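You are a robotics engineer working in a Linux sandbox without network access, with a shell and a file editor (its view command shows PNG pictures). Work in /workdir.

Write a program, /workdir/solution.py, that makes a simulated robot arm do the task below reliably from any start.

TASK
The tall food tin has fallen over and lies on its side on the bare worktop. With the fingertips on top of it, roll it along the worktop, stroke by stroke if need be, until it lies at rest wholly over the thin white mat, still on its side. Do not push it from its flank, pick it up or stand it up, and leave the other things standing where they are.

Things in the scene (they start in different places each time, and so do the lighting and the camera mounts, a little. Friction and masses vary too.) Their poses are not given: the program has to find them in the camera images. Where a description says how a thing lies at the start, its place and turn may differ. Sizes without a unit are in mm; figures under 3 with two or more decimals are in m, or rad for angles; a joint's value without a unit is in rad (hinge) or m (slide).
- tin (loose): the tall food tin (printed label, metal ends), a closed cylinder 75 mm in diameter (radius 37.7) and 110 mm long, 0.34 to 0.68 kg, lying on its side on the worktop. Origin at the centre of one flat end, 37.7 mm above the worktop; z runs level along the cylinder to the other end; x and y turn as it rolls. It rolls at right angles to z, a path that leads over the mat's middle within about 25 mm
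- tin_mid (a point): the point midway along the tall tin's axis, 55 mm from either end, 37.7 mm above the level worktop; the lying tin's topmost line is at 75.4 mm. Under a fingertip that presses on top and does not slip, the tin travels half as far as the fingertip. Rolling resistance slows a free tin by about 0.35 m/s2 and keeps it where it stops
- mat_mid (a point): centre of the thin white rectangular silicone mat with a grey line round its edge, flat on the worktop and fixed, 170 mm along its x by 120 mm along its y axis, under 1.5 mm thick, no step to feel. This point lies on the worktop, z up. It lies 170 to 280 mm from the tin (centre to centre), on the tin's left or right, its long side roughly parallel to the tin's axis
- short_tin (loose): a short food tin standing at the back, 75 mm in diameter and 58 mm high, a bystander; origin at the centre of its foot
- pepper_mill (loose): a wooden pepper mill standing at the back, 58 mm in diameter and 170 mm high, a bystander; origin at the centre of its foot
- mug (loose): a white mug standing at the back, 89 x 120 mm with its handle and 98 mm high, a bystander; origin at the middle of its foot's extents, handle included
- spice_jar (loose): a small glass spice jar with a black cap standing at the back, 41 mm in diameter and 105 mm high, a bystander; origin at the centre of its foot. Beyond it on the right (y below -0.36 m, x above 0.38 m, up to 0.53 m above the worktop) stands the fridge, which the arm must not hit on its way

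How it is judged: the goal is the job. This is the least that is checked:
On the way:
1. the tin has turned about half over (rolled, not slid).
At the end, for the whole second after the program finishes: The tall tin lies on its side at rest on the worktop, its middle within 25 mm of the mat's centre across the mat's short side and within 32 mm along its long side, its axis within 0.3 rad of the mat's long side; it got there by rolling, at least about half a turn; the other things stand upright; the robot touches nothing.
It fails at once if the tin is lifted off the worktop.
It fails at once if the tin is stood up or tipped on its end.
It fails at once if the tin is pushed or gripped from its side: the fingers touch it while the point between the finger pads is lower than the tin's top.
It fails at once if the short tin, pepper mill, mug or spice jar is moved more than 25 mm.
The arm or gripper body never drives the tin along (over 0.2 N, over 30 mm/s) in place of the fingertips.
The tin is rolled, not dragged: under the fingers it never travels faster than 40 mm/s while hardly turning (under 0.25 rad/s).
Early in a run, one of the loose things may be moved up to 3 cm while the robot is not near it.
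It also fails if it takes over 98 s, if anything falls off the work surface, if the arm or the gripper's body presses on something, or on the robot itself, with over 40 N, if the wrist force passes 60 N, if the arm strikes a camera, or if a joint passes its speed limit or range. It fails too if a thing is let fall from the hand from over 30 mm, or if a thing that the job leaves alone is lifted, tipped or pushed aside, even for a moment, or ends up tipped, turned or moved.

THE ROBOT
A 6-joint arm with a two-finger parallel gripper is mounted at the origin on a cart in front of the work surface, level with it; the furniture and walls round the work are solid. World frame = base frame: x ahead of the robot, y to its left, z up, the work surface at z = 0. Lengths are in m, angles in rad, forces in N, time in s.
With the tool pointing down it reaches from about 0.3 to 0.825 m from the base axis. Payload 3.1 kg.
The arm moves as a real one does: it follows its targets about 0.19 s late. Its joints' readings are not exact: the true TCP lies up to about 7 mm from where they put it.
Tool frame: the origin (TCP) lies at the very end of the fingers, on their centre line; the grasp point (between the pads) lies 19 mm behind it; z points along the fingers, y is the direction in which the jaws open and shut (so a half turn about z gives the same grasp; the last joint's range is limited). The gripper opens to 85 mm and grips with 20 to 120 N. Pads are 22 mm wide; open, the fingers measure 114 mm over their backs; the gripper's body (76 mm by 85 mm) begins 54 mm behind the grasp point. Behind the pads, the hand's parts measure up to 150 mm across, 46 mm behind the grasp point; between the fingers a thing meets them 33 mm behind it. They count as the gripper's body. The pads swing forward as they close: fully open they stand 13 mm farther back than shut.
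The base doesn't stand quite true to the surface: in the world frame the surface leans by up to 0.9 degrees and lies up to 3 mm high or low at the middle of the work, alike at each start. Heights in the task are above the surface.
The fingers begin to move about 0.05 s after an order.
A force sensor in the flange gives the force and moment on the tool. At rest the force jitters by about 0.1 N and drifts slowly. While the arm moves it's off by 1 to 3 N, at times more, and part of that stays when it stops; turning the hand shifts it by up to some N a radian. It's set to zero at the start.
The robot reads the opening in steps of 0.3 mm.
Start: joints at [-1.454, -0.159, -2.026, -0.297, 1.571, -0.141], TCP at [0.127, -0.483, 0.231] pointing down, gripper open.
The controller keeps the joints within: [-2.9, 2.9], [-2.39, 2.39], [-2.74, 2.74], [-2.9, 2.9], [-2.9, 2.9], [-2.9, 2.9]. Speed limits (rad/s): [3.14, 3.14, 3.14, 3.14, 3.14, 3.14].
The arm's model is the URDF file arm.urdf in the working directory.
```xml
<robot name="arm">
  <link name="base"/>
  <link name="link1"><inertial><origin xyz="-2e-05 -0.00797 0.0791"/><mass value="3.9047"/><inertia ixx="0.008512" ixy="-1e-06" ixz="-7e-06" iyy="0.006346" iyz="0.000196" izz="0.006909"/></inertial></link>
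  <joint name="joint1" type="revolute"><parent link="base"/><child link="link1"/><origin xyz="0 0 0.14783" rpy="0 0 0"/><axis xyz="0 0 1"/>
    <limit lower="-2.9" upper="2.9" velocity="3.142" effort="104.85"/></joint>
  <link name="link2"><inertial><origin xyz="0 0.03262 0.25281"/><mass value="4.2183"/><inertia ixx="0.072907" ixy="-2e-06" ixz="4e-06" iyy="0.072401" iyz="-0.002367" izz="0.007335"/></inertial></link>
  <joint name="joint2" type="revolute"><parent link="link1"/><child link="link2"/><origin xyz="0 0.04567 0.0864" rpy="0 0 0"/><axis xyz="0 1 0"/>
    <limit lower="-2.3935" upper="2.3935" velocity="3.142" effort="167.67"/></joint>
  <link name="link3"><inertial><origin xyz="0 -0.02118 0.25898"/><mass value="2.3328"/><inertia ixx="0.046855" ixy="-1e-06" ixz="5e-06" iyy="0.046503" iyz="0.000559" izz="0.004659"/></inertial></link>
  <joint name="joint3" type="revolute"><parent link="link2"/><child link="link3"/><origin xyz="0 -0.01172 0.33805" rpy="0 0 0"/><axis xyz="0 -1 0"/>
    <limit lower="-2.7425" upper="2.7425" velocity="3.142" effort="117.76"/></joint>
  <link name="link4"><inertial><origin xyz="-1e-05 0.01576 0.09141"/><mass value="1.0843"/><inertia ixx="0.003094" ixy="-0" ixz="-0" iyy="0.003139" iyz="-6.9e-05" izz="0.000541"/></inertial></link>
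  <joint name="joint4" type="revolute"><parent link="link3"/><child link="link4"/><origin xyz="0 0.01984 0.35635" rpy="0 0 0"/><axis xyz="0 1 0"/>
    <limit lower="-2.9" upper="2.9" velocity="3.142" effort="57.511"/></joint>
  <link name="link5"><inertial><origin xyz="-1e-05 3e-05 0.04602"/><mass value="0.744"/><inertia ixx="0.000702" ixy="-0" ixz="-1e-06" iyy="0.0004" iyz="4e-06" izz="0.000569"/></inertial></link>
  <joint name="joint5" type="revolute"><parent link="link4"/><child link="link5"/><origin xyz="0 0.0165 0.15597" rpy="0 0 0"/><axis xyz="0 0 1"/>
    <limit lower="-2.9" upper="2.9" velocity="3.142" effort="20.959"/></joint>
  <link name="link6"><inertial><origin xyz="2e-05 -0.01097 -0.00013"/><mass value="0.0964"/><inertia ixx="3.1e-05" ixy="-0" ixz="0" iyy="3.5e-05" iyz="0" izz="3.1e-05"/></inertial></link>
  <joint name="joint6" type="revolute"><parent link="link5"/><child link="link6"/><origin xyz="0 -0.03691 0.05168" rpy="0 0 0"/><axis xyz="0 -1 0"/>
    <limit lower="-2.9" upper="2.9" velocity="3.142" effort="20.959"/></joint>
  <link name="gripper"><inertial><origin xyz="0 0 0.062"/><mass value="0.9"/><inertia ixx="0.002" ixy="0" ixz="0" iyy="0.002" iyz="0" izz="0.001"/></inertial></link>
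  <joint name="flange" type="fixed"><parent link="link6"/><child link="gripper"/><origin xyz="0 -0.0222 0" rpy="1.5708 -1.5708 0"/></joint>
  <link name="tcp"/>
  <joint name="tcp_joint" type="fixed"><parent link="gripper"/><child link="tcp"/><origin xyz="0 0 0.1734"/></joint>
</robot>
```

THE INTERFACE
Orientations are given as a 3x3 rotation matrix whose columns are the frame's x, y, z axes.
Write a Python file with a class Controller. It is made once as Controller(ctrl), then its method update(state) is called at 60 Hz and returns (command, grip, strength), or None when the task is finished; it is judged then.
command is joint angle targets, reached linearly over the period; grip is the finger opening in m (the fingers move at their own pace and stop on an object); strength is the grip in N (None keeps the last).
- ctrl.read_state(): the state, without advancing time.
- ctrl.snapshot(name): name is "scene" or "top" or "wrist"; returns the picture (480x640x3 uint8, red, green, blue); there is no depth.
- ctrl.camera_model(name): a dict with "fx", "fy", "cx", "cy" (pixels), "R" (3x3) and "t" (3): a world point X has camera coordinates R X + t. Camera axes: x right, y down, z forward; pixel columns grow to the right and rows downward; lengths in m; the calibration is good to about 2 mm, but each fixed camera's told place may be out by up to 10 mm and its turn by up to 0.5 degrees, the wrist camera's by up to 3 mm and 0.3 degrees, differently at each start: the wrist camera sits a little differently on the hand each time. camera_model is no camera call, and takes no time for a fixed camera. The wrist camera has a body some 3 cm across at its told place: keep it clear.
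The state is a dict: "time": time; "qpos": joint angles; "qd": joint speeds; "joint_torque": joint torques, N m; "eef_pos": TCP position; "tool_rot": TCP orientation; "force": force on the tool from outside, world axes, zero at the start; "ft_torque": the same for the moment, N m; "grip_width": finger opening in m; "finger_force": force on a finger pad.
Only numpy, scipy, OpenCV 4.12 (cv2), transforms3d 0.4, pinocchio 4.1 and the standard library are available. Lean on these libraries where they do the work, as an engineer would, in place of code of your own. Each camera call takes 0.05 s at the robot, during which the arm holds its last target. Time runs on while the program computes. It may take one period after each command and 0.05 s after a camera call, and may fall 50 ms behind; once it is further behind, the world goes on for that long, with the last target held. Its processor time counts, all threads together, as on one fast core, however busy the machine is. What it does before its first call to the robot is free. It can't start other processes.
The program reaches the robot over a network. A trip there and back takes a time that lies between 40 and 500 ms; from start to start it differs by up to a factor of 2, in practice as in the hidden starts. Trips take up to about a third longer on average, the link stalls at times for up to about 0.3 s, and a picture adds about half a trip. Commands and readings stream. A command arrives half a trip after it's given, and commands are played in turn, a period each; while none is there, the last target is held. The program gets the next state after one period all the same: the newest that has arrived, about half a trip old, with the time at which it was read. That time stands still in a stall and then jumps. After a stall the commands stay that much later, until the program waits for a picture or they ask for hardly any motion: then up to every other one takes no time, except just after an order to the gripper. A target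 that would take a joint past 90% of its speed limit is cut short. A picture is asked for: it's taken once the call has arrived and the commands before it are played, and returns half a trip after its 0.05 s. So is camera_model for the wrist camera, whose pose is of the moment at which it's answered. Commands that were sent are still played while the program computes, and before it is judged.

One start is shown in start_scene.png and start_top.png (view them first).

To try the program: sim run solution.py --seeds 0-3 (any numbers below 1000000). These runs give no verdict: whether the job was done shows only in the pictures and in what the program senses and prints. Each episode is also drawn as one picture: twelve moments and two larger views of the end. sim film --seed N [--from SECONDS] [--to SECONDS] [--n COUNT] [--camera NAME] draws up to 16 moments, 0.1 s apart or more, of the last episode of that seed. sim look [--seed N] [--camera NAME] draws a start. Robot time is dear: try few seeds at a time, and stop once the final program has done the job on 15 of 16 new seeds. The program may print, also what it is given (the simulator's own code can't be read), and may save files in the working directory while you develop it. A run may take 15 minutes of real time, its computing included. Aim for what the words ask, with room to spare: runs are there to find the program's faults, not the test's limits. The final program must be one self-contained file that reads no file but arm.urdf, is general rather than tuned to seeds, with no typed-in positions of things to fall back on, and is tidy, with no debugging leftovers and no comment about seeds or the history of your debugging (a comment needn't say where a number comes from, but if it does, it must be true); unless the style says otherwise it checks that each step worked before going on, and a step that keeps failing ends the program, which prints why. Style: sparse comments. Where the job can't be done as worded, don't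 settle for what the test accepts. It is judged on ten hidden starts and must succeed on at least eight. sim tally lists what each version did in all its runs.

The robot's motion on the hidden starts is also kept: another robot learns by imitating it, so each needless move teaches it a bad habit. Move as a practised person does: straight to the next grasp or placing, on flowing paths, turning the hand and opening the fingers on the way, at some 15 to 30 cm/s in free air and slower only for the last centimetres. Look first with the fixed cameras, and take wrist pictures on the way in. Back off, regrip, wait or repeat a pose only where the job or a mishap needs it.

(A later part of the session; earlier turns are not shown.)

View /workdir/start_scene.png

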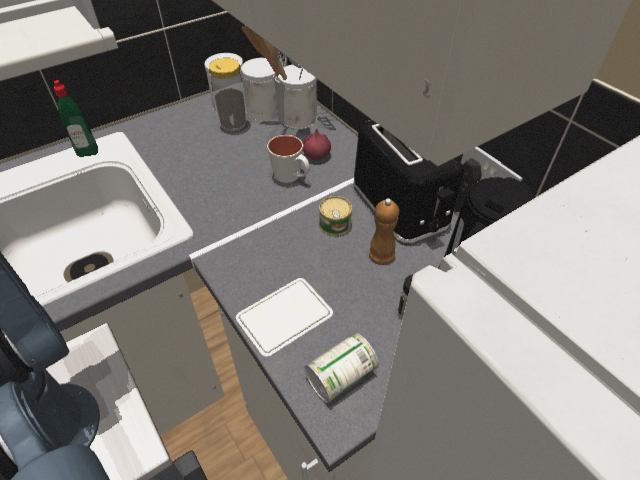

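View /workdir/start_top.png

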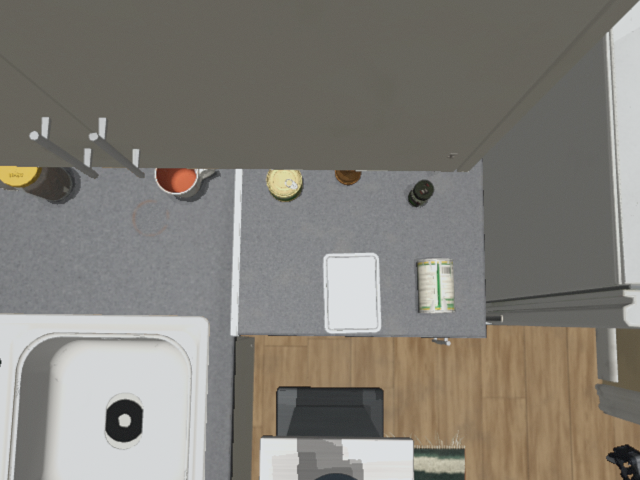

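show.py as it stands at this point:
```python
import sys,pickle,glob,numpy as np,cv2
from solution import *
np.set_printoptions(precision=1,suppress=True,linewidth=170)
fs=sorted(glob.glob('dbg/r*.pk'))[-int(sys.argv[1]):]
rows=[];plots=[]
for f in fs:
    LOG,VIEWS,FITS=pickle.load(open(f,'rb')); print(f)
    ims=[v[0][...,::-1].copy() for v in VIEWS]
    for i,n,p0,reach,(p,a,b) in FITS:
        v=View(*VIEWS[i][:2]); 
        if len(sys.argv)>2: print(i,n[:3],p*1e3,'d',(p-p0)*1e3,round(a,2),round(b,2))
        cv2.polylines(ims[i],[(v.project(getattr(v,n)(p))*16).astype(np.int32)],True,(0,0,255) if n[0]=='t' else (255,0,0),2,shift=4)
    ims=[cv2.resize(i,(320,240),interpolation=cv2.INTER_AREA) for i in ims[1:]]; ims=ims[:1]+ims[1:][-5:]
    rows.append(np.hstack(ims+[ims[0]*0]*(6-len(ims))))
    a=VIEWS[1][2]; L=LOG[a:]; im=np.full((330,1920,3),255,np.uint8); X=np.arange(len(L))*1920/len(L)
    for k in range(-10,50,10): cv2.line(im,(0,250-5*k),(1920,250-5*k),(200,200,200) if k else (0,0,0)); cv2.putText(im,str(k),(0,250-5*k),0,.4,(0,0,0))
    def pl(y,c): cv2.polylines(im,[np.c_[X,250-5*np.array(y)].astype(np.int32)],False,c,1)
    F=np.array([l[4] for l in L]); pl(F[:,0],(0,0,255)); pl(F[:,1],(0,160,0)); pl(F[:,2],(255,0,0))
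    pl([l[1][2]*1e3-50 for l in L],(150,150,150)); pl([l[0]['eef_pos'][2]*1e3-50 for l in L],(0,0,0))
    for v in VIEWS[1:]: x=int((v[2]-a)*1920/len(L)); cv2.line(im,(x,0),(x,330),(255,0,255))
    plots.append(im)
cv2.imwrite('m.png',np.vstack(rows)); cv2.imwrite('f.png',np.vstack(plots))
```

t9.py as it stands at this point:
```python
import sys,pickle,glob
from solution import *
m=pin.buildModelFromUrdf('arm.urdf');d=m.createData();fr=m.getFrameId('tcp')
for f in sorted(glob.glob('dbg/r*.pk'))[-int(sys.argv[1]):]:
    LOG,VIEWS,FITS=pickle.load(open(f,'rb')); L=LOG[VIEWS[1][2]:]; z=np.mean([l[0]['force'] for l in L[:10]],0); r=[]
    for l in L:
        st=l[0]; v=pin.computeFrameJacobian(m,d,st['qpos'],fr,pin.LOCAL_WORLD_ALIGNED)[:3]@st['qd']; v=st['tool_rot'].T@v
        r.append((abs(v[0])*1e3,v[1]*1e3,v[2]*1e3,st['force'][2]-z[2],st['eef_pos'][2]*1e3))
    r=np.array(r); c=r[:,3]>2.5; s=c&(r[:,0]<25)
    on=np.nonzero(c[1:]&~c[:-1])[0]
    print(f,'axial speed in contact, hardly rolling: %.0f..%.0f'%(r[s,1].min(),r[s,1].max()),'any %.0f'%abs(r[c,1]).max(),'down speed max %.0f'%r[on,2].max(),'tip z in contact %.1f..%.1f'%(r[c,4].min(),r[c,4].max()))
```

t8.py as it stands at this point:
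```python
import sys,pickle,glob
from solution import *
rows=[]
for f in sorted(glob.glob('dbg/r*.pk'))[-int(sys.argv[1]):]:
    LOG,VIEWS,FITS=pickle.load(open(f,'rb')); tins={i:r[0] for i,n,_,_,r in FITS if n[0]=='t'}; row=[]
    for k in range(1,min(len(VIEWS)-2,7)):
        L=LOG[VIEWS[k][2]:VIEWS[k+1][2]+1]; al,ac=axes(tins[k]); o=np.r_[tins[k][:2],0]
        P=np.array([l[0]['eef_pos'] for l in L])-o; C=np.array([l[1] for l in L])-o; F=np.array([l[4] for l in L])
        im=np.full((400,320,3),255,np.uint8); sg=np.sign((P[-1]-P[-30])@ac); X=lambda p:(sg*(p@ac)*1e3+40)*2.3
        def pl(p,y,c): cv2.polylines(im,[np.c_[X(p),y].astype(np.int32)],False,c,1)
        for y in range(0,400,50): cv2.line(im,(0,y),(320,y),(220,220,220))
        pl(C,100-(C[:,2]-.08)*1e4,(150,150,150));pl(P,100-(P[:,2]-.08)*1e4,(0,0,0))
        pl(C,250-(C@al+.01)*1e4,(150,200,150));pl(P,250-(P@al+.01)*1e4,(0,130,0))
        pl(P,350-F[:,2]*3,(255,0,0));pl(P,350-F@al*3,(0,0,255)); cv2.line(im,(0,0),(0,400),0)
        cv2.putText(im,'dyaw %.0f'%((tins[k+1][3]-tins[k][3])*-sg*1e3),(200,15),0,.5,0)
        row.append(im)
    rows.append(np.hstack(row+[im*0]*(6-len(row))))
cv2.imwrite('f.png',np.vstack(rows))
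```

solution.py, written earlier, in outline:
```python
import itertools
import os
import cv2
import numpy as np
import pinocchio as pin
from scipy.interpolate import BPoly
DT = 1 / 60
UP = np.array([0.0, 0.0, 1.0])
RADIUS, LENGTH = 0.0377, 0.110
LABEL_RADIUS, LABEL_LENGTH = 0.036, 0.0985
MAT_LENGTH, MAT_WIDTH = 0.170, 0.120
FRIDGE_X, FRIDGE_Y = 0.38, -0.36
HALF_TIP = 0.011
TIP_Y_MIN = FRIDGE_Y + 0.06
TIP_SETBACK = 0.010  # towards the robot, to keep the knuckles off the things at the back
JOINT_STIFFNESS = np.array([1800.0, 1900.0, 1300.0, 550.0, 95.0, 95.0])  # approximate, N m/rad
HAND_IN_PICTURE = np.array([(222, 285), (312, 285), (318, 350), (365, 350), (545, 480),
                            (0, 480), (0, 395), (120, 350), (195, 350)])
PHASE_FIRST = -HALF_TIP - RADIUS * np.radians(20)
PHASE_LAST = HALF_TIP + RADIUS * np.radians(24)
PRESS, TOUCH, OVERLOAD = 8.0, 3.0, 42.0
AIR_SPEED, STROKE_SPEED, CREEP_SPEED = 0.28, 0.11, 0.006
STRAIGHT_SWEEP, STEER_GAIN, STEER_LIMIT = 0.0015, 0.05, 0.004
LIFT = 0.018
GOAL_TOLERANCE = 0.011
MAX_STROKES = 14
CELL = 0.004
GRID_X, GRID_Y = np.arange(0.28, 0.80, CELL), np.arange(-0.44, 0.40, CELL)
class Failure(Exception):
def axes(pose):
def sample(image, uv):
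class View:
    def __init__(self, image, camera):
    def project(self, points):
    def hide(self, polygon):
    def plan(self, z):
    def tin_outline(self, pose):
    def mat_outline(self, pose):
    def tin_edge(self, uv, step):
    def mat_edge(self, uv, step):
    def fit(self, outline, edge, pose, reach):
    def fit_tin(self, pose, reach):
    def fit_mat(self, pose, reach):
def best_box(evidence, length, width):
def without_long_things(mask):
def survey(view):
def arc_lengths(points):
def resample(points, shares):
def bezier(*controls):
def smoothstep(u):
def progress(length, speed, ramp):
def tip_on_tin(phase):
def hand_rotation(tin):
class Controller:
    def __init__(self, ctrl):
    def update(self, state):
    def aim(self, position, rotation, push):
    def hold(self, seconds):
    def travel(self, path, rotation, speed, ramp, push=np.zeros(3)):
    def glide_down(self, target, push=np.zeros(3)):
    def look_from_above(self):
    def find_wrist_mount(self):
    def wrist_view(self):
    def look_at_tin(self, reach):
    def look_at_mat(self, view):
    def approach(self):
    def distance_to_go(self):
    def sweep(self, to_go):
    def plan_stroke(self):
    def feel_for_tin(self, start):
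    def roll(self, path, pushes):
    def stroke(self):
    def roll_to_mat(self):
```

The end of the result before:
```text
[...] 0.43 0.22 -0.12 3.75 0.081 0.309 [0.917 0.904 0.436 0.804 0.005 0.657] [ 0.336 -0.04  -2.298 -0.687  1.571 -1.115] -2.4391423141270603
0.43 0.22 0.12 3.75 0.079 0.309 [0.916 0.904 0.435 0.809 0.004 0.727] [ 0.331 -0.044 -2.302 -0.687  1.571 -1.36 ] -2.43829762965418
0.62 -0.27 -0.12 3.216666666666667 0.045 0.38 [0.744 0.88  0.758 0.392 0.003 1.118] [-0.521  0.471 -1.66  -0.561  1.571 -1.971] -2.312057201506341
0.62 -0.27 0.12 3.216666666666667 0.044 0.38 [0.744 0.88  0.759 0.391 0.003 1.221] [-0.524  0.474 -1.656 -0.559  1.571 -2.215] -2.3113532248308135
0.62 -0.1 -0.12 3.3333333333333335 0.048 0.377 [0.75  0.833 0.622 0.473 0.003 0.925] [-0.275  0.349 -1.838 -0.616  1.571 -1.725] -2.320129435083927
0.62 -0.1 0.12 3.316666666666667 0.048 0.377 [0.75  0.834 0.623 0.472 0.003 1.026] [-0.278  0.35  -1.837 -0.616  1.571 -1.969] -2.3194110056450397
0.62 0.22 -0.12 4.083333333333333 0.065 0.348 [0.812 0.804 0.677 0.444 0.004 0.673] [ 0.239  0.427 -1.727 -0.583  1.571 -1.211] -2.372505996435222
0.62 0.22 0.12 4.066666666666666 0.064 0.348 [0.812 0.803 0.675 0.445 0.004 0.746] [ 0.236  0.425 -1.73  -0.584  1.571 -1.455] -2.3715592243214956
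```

```bash
cd /workdir; cat solution.py devtail.py > dev.py; sim run dev.py --seeds 17,53,56; python show.py 3 v; python t9.py 3; cp f.png f2.png; python t8.py 3
```

View /workdir/m.png

View /workdir/f2.png

View /workdir/f.png

```text
seed 17: ran (23.37 s, 0.72 s of it while the program computed)
  peaks (forces smoothed over 0.04 s; joint_speed as a share of its limit): {'wrist_N': 22.93, 'joint_speed': 0.26}
  printed:
    steer -0.042 0.019 -1.5
    steer -0.042 -0.031 1.0
    steer -0.037 -0.038 1.5
    steer -0.028 -0.056 2.9
    steer 0.007 -0.056 4.7
    steer 0.014 -0.044 4.4
    Tin on the mat: -1 mm along and 2 mm across from its centre.
    /workdir/dbg/r17992198176.pk
seed 53: ran (18.98 s, 0.53 s of it while the program computed)
  peaks (forces smoothed over 0.04 s; joint_speed as a share of its limit): {'wrist_N': 20.39, 'joint_speed': 0.28}
  printed:
    steer -0.031 -0.019 0.9
    steer -0.035 -0.031 1.3
    steer -0.039 -0.0 -0.4
    steer -0.043 -0.025 0.6
    steer -0.032 -0.056 2.7
    Tin on the mat: 2 mm along and 4 mm across from its centre.
    /workdir/dbg/r17992198090.pk
seed 56: ran (20.42 s, 0.78 s of it while the program computed)
  peaks (forces smoothed over 0.04 s; joint_speed as a share of its limit): {'wrist_N': 26.29, 'joint_speed': 0.25}
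  printed:
    steer -0.019 0.006 0.3
    steer -0.034 -0.006 0.1
    steer -0.054 -0.013 -0.6
    steer -0.05 -0.05 1.5
    steer -0.028 -0.075 3.9
    Tin on the mat: -2 mm along and -1 mm across from its centre.
    /workdir/dbg/r17992198096.pk
seed 17 drawn, picture: /workdir/pics/film_13_17.png
seed 53 drawn, picture: /workdir/pics/film_13_53.png
seed 56 drawn, picture: /workdir/pics/film_13_56.png
3 run
dbg/r17992198090.pk
0 mat [445.6 211.4   4.   75. ] d [ 1.6 11.4  4.  75. ] 0.69 1.0
0 tin [468.2 -39.9  44.7  81.2] d [-3.8  0.1  7.   6.2] 0.64 1.0
1 tin [471.2 -29.9  44.2  93.8] d [ 2.9 10.  -0.5 12.5] 0.64 0.84
1 mat [445.6 211.4   6.5  75. ] d [0. 0. 0. 0.] 0.0 0.0
2 tin [468.1   6.3  42.7 106.3] d [ 0.5 -1.5 -1.5 12.5] 0.6 0.61
2 mat [438.  212.3   5.5  75. ] d [-7.6  0.9  0.5  0. ] 0.71 0.2
3 tin [463.2  66.9  44.2  68.8] d [  0.5   9.9   1.5 -37.5] 0.58 0.66
3 mat [447.3 213.4   6.5  68.8] d [ 1.7  2.   0.  -6.3] 0.78 0.47
4 tin [459.6 136.2  44.7 100. ] d [-0.3 20.3  0.5 31.3] 0.69 0.73
4 mat [447.2 215.2   7.   75. ] d [-0.1  1.9  0.   6.3] 0.67 0.45
5 tin [454.5 179.9  43.2 125. ] d [-1.1  4.  -1.5 25. ] 0.78 0.68
5 mat [447.2 214.5   6.   68.8] d [ 0.1 -0.7  0.5 -6.3] 0.69 0.74
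6 tin [448.8 219.1  42.2 131.3] d [-1.3  4.4 -1.   6.3] 0.58 0.7
6 mat [446.8 214.8   5.5  68.8] d [-0.4  0.3  1.   0. ] 0.69 0.72
dbg/r17992198096.pk
0 mat [573.1 -81.2   7.   31.3] d [-2.9 14.8  7.  31.3] 0.7 1.0
0 tin [574.5 102.8  38.7  12.5] d [ -1.5  -1.2   1.  -18.8] 0.64 1.0
1 tin [570.6 115.9  42.7  37.5] d [-3.9 13.1  4.  25. ] 0.65 0.86
1 mat [573.1 -81.2   5.   31.3] d [0. 0. 0. 0.] 0.0 0.0
2 tin [573.6  87.   42.7  25. ] d [  1.8   1.9   0.  -12.5] 0.78 0.89
2 mat [568.8 -86.9  -1.5  37.5] d [-4.3 -5.8 -6.5  6.2] 0.64 0.06
3 tin [577.2  47.3  47.7  18.8] d [ 2.6  2.3  5.  -6.3] 0.67 0.88
3 mat [579.5 -82.1   9.   37.5] d [ 6.4 -0.9 -1.   6.2] 0.59 0.32
4 tin [578.    4.2  48.2 -18.8] d [ -0.   -0.4   0.5 -37.5] 0.71 0.88
4 mat [580.1 -98.6  10.5  43.8] d [  6.9 -17.4   0.   12.5] 0.74 0.26
5 tin [576.1 -41.1  46.7 -43.8] d [ -1.2  -2.7  -1.5 -25. ] 0.61 0.88
5 mat [578.5 -83.2   7.5  25. ] d [ 5.3 -2.1 -1.5 -6.2] 0.46 0.47
6 tin [576.4 -84.2  48.2 -56.3] d [  2.1  -3.1   1.5 -12.5] 0.58 0.88
6 mat [578.8 -83.2   9.   37.5] d [ 5.7 -2.1 -1.5  6.3] 0.63 0.71
dbg/r17992198176.pk
0 mat [ 480.3 -271.     3.   -25. ] d [ 12.3  -3.    3.  -25. ] 0.68 1.0
0 tin [483.2 -37.5  36.7 -31.2] d [-0.8 -1.5 -1.  -6.2] 0.59 1.0
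1 tin [495.9 -39.7  47.7  -6.2] d [12.7 -2.3 11.  25. ] 0.75 0.79
1 mat [ 480.3 -271.    10.   -25. ] d [0. 0. 0. 0.] 0.0 0.0
2 tin [493.5 -74.9  50.2 -56.2] d [ -2.2   1.1   2.5 -50. ] 0.87 0.89
2 mat [ 480.3 -271.    12.5  -25. ] d [0. 0. 0. 0.] 0.0 0.0
3 tin [ 489.6 -123.9   50.2  -62.5] d [-1.1  0.1  0.  -6.2] 0.66 0.89
3 mat [ 485.1 -276.7    7.   -18.8] d [ 4.7 -5.7 -5.5  6.2] 0.71 0.22
4 tin [ 487.  -172.2   51.2  -81.2] d [  0.4   0.7   1.  -18.8] 0.69 0.89
4 mat [ 483.6 -277.8   13.   -12.5] d [ 3.2 -6.8 -0.5 12.5] 0.69 0.27
5 tin [ 483.6 -218.6   51.2  -81.2] d [0.6 3.  0.  0. ] 0.68 0.89
5 mat [ 483.3 -274.1   13.   -25. ] d [ 2.9 -3.1 -0.5  0. ] 0.56 0.45
6 tin [ 481.6 -247.2   51.2  -62.5] d [ 0.3 -0.8  0.  18.8] 0.61 0.87
6 mat [ 483.2 -274.8   13.   -18.8] d [-0.  -0.7 -0.5  6.2] 0.56 0.57
7 tin [ 482.  -272.3   51.2  -81.2] d [  2.    2.5   0.  -18.7] 0.58 0.87
7 mat [ 482.9 -274.4   13.   -25. ] d [-0.4  0.4 -0.5 -6.2] 0.62 0.78
dbg/r17992198090.pk axial speed in contact, hardly rolling: -5..7 any 13 down speed max 25 tip z in contact 77.6..81.4
dbg/r17992198096.pk axial speed in contact, hardly rolling: -12..7 any 25 down speed max 10 tip z in contact 78.4..81.4
dbg/r17992198176.pk axial speed in contact, hardly rolling: -4..6 any 21 down speed max 8 tip z in contact 78.7..83.6
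```

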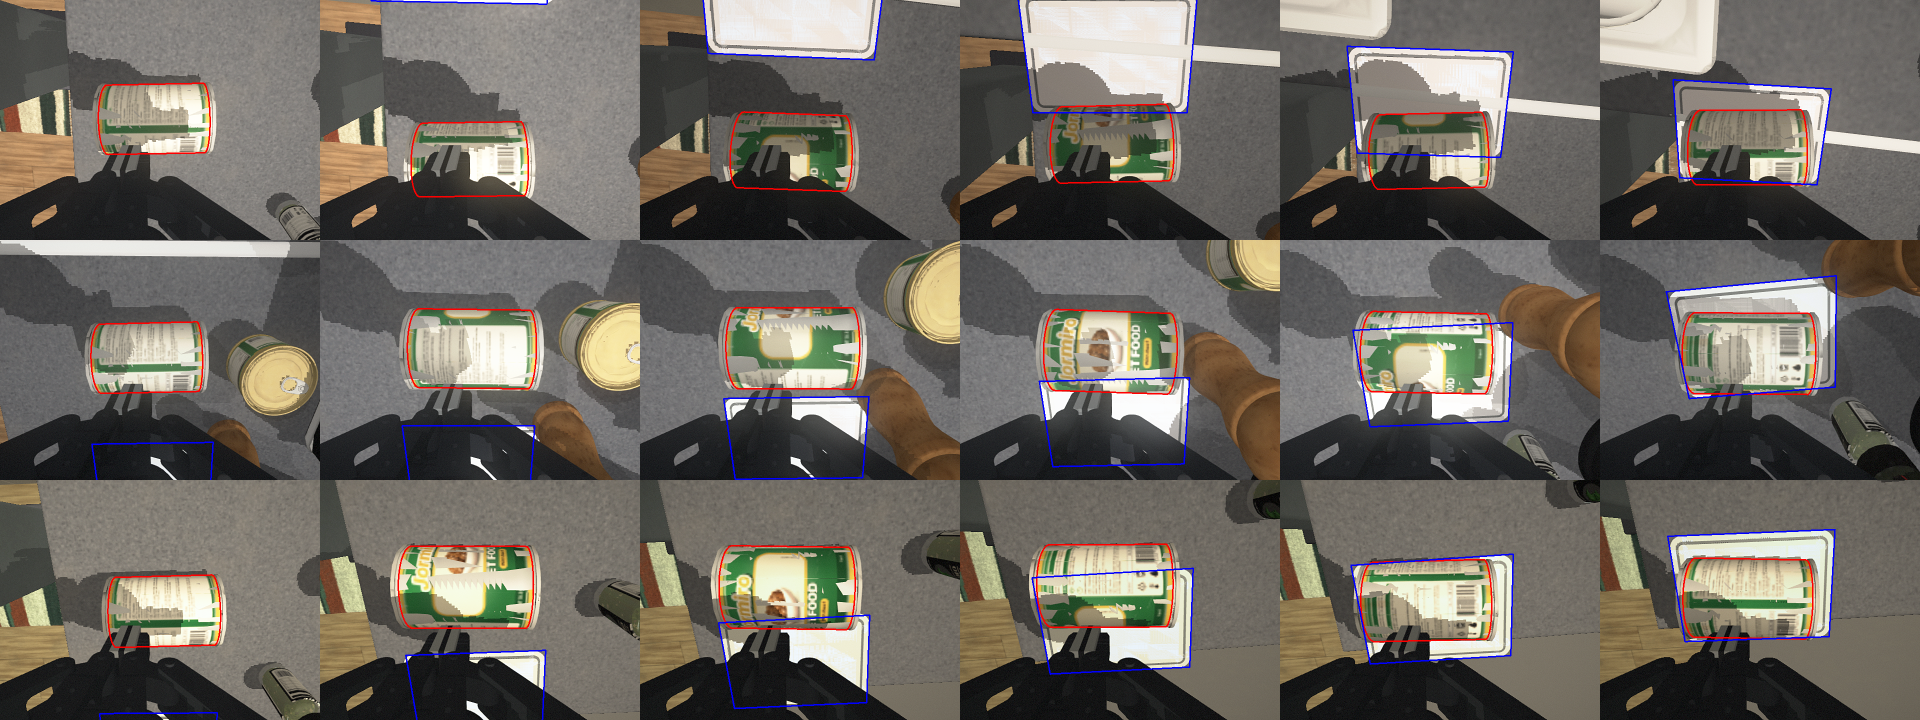

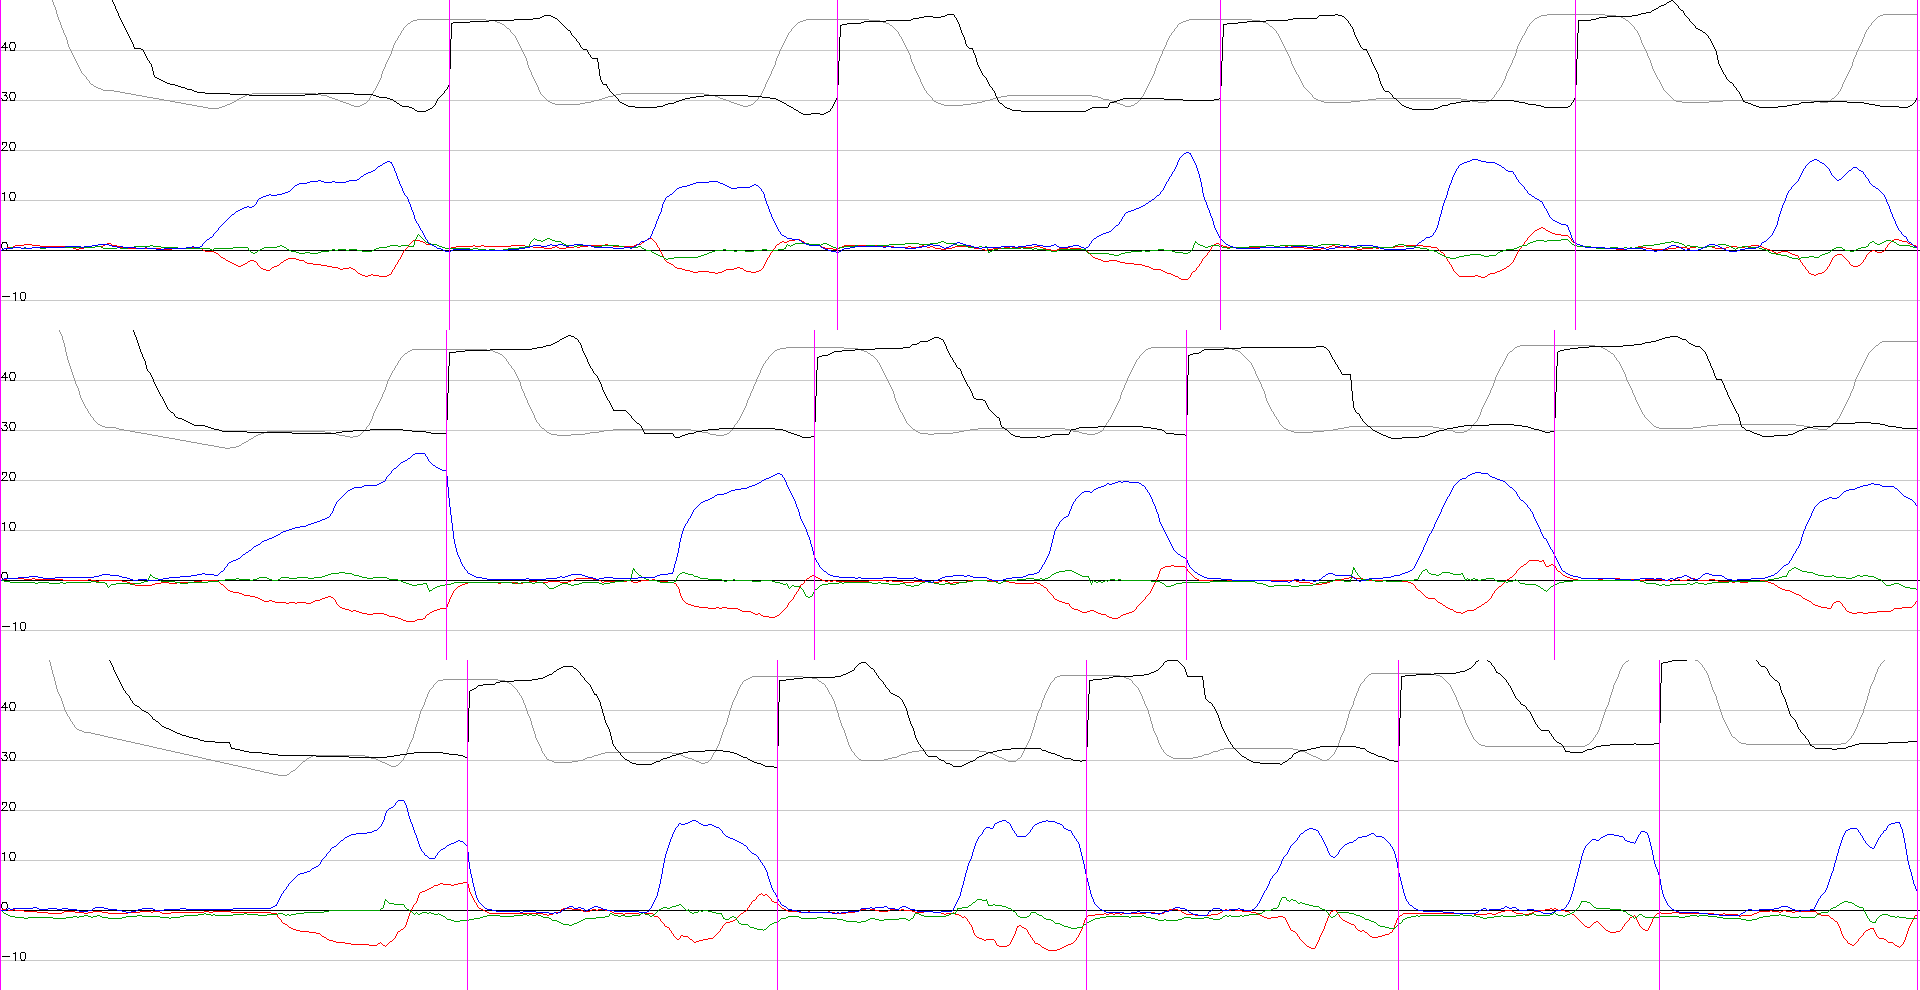

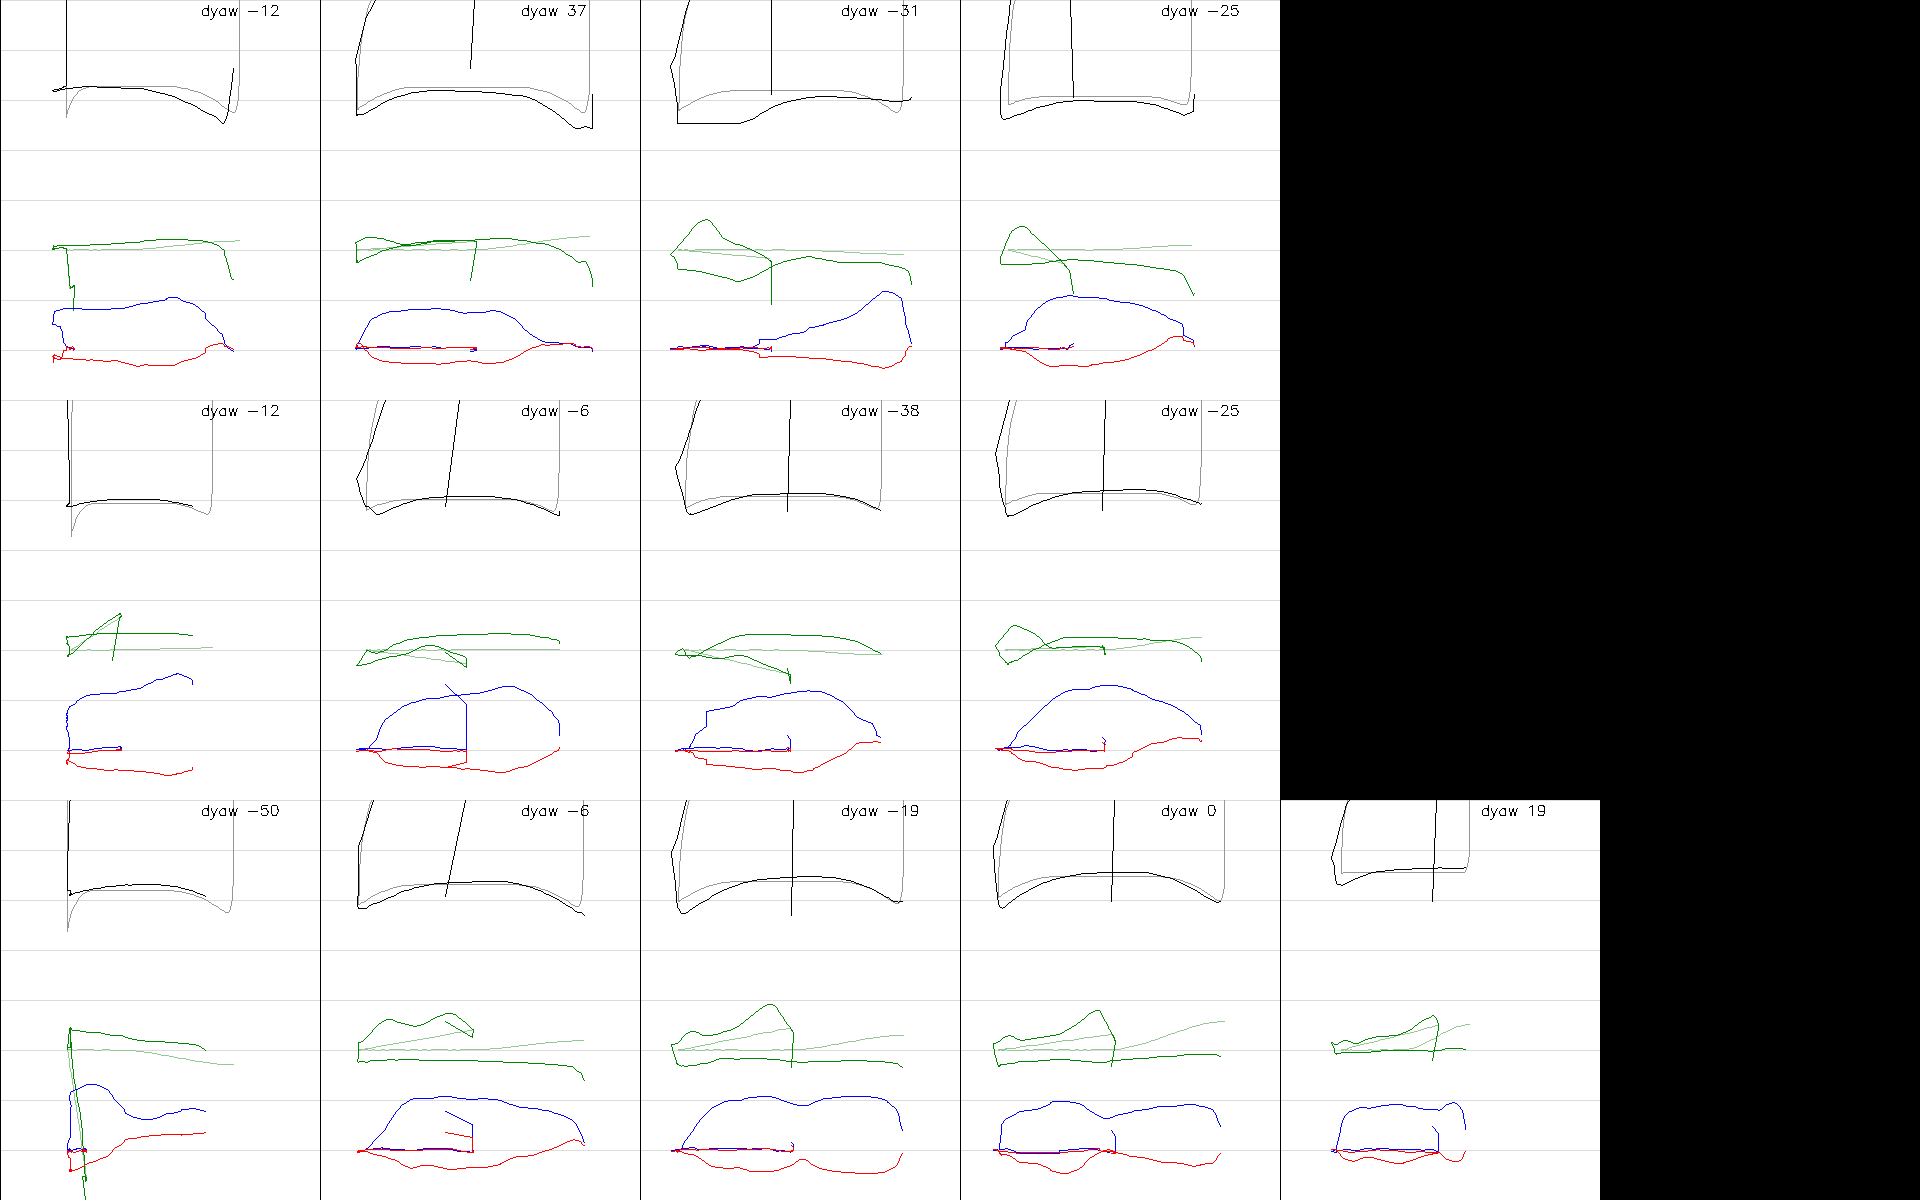

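```bash
cd /workdir; python - <<'E'
import pickle
from solution import *
np.set_printoptions(precision=1,suppress=True,linewidth=170)
LOG,VIEWS,FITS=pickle.load(open('dbg/r17992198090.pk','rb'))
for l in LOG[VIEWS[2][2]+85:VIEWS[4][2]+2:3]:
    st=l[0]; print(round(st['time'],2),l[1]*1e3,st['eef_pos']*1e3,st['force'],l[3])
E
sim film --seed 53 --from 11.3 --to 13.2 --n 16 --camera wrist
```

```text
8.59 [454.4  42.4  81.3] [459.3  -3.9  80.1] [-2.3 -6.8 13.2] [ 0.   0.  -4.7]
8.64 [454.   47.9  81.3] [459.1   1.1  80.5] [-2.9 -6.9 13.7] [ 0.   0.  -5.6]
8.68 [453.6  53.4  81.3] [458.8   5.5  80.7] [-2.3 -6.3 13.1] [ 0.  -0.1 -6.2]
8.73 [453.3  58.9  81.1] [458.4  10.8  80.9] [-2.4 -5.5 13.5] [ 0.  -0.4 -6.9]
8.78 [452.9  64.3  80.7] [457.9  16.3  80.9] [-3.3 -5.3 13.9] [ 0.1 -0.7 -7.7]
8.84 [452.5  69.6  80.2] [457.2  22.6  80.9] [-1.4 -5.3 12.3] [ 0.1 -1.  -8. ]
8.88 [452.1  74.2  79.5] [456.9  26.3  80.9] [-1.9 -5.6 12. ] [ 0.1 -1.2 -8. ]
8.93 [451.8  77.8  78.9] [456.4  31.8  80.8] [-2.3 -5.4 12.4] [ 0.2 -1.5 -8. ]
8.97 [451.5  80.3  78.9] [455.9  36.3  80.8] [-2.7 -5.8 12.7] [ 0.2 -1.6 -7.9]
9.03 [451.4  81.6  80.1] [455.3  42.8  80.7] [-1.9 -5.2 12. ] [ 0.1 -1.3 -6. ]
9.09 [451.3  82.1  82.9] [454.4  50.2  80.5] [ 2.2 -4.8  7. ] [ 0.  -0.2 -0.8]
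9.14 [451.3  82.2  86.8] [453.7  55.8  80.2] [ 4.  -5.5  2.6] [ 0. -0. -0.]
9.19 [451.3  82.2  90.7] [452.8  61.8  79.6] [ 4.6 -5.2  1.2] [ 0. -0. -0.]
9.24 [451.3  82.2  93.8] [451.7  67.6  78.6] [ 3.9 -5.3  2.3] [ 0. -0. -0.]
9.3 [451.3  82.2  95.5] [450.4  72.9  77.6] [ 4.4 -3.8  1.7] [ 0. -0. -0.]
9.34 [451.3  82.2  96. ] [449.5  76.3  77.1] [ 2.1 -4.3  0.3] [ 0. -0. -0.]
9.39 [451.3  82.2  96. ] [449.1  79.9  77.4] [ 3.1 -4.2  1.3] [ 0. -0. -0.]
9.45 [451.3  82.2  96. ] [447.   82.8  77.2] [ 1.9 -3.3 -0.8] [ 0. -0. -0.]
9.49 [451.3  82.2  96. ] [446.3  82.9  78.3] [ 2.3 -4.9 -0.9] [ 0. -0. -0.]
9.91 [451.3  82.2  96. ] [450.6  83.2  95. ] [ 3.4 -4.2  0.3] [ 0.  0. -0.]
9.95 [451.4  81.6  96. ] [450.7  83.1  95.2] [ 2.9 -4.6  0.5] [ 0.  0. -0.]
9.97 [451.5  80.1  96. ] [450.8  83.2  95.3] [ 2.8 -4.4  0.9] [ 0.  0. -0.]
10.07 [451.8  77.1  96. ] [450.9  83.   95.6] [ 2.8 -4.6  0.5] [ 0.  0. -0.]
10.12 [452.2  72.7  96. ] [451.   83.   95.7] [ 2.8 -4.5  0.7] [ 0.  0. -0.]
10.16 [452.7  67.1  95.7] [451.   83.   95.8] [ 2.6 -4.3  0.5] [ 0.  0. -0.]
10.21 [453.3  60.5  95. ] [451.   82.9  95.8] [ 2.5 -4.   0.6] [ 0.  0. -0.]
10.22 [453.9  53.9  93.4] [451.   82.9  95.8] [ 2.4 -4.3  0.4] [ 0.  0. -0.]
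10.26 [454.4  48.3  90.5] [451.2  82.3  95.9] [ 2.4 -4.  -0.1] [ 0.  0. -0.]
10.35 [454.7  44.9  86.5] [451.8  79.5  96.2] [ 2.5 -4.2  0.5] [ 0.  0. -0.]
10.41 [454.8  43.6  82.9] [452.5  75.6  96.5] [ 3.2 -4.3  0.7] [-0.   0.4 -2.2]
10.47 [454.8  43.2  80.4] [453.4  70.4  96.6] [ 2.6 -3.8  1.3] [-0.1  1.1 -6.8]
10.51 [454.9  43.2  79.2] [454.   65.9  96.6] [ 2.2 -3.4  0.8] [-0.1  1.3 -7.9]
10.56 [454.9  43.2  78.9] [455.5  60.4  97. ] [ 2.4 -4.4  1. ] [-0.1  1.3 -8. ]
10.61 [454.9  43.2  78.9] [457.1  55.2  96.5] [ 3.  -4.8  1.9] [-0.1  1.3 -8. ]
10.67 [454.8  43.6  79. ] [456.7  49.8  92.4] [ 2.7 -4.7  0.6] [-0.1  1.3 -7.9]
10.69 [454.7  44.9  79.2] [456.2  47.7  90.2] [ 2.3 -5.2  0.4] [-0.1  1.2 -7.7]
10.74 [454.6  47.2  79.5] [455.3  43.6  86.1] [ 2.1 -4.4  0.2] [-0.1  1.  -6.9]
10.78 [454.3  50.7  80. ] [454.6  39.7  83.3] [ 2.3 -9.   0.7] [-0.   0.7 -5.7]
10.86 [454.   55.2  80.4] [453.7  42.2  80. ] [ 2.5 -4.8  0.2] [-0.   0.3 -4.1]
10.92 [453.7  60.4  80.8] [453.4  42.2  78.6] [ 2.7 -5.4  0.6] [-0.   0.2 -3.6]
10.96 [453.3  65.9  80.9] [453.2  42.3  78. ] [ 2.5 -4.9  0.5] [-0.   0.  -3.7]
10.99 [452.9  71.4  80.9] [453.2  42.4  77.7] [ 2.1 -4.7  0.6] [ 0.   0.  -3.7]
11.05 [452.5  76.9  80.9] [453.   42.6  77.6] [ 2.5 -4.9  1.1] [ 0.   0.  -3.8]
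11.12 [452.2  82.4  80.9] [452.7  45.8  77.6] [ 2.8 -5.8  0.6] [ 0.   0.  -3.9]
11.17 [451.8  87.9  80.9] [452.3  49.8  77.6] [ 1.8 -5.5  0.6] [ 0.   0.  -3.9]
11.21 [451.4  93.4  80.9] [451.9  53.6  77.7] [ 2.  -5.6  1.3] [ 0.  0. -4.]
11.26 [451.   98.8  80.9] [451.2  58.6  77.6] [ 2.4 -5.   0.2] [ 0.   0.  -4.3]
11.3 [450.6 104.3  80.9] [450.7  63.   77.7] [ 2.3 -5.1  1. ] [ 0.   0.  -5.2]
11.32 [450.1 109.8  80.9] [450.3  65.7  77.6] [ 2.1 -5.1  0.3] [ 0.   0.  -5.8]
11.41 [449.7 115.3  80.9] [449.9  74.3  78. ] [-0.1 -8.1  1.7] [ 0.  -0.2 -6.6]
11.44 [449.2 120.8  80.6] [450.1  77.9  78.5] [-0.6 -6.   3.7] [ 0.  -0.5 -7.3]
11.44 [448.8 126.2  80.2] [450.1  77.9  78.5] [-0.6 -6.   3.7] [ 0.1 -0.8 -8. ]
11.53 [448.4 131.1  79.6] [450.5  86.9  79.6] [ 0.3 -6.1  5. ] [ 0.1 -1.1 -8. ]
11.62 [448.1 135.   79. ] [450.4  97.2  80.2] [-0.9 -5.3  7.8] [ 0.1 -1.3 -8. ]
11.66 [447.9 137.9  78.7] [450.1 101.3  80.3] [-0.9 -5.6  8. ] [ 0.1 -1.5 -8. ]
11.71 [447.8 139.6  79.5] [449.6 106.   80.3] [-1.  -5.8  8.8] [ 0.1 -1.4 -7. ]
11.74 [447.7 140.3  81.8] [449.2 108.9  80.3] [-1.5 -5.7  9.9] [ 0.  -0.5 -2.5]
11.8 [447.7 140.5  85.4] [448.7 114.   80.3] [-2.4 -5.3 11. ] [ 0. -0. -0.]
11.86 [447.7 140.5  89.5] [448.4 119.2  80.2] [-3.  -5.4 13.9] [ 0. -0. -0.]
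11.91 [447.7 140.5  92.9] [448.1 123.9  80.1] [-3.1 -5.4 17. ] [ 0. -0. -0.]
11.96 [447.7 140.5  95.1] [447.7 128.9  80.1] [-3.8 -6.1 20.3] [ 0. -0. -0.]
12.0 [447.7 140.5  96. ] [447.2 133.3  79.9] [-3.7 -6.  19.6] [ 0. -0. -0.]
12.06 [447.7 140.5  96. ] [446.4 139.5  79.8] [-0.8  0.2 14.1] [ 0. -0. -0.]
12.11 [447.7 140.5  96. ] [446.2 141.2  79.9] [ 2.  -5.2  5.6] [ 0. -0. -0.]
12.14 [447.7 140.5  96. ] [445.8 142.5  80. ] [ 4.7 -3.9  2.4] [ 0. -0. -0.]
12.2 [447.7 140.5  96. ] [444.5 143.9  80.2] [ 2.5 -5.2 -0.8] [ 0.  0. -0.]
picture: /workdir/pics/part_0_53.png
```

View /workdir/pics/part_0_53.png

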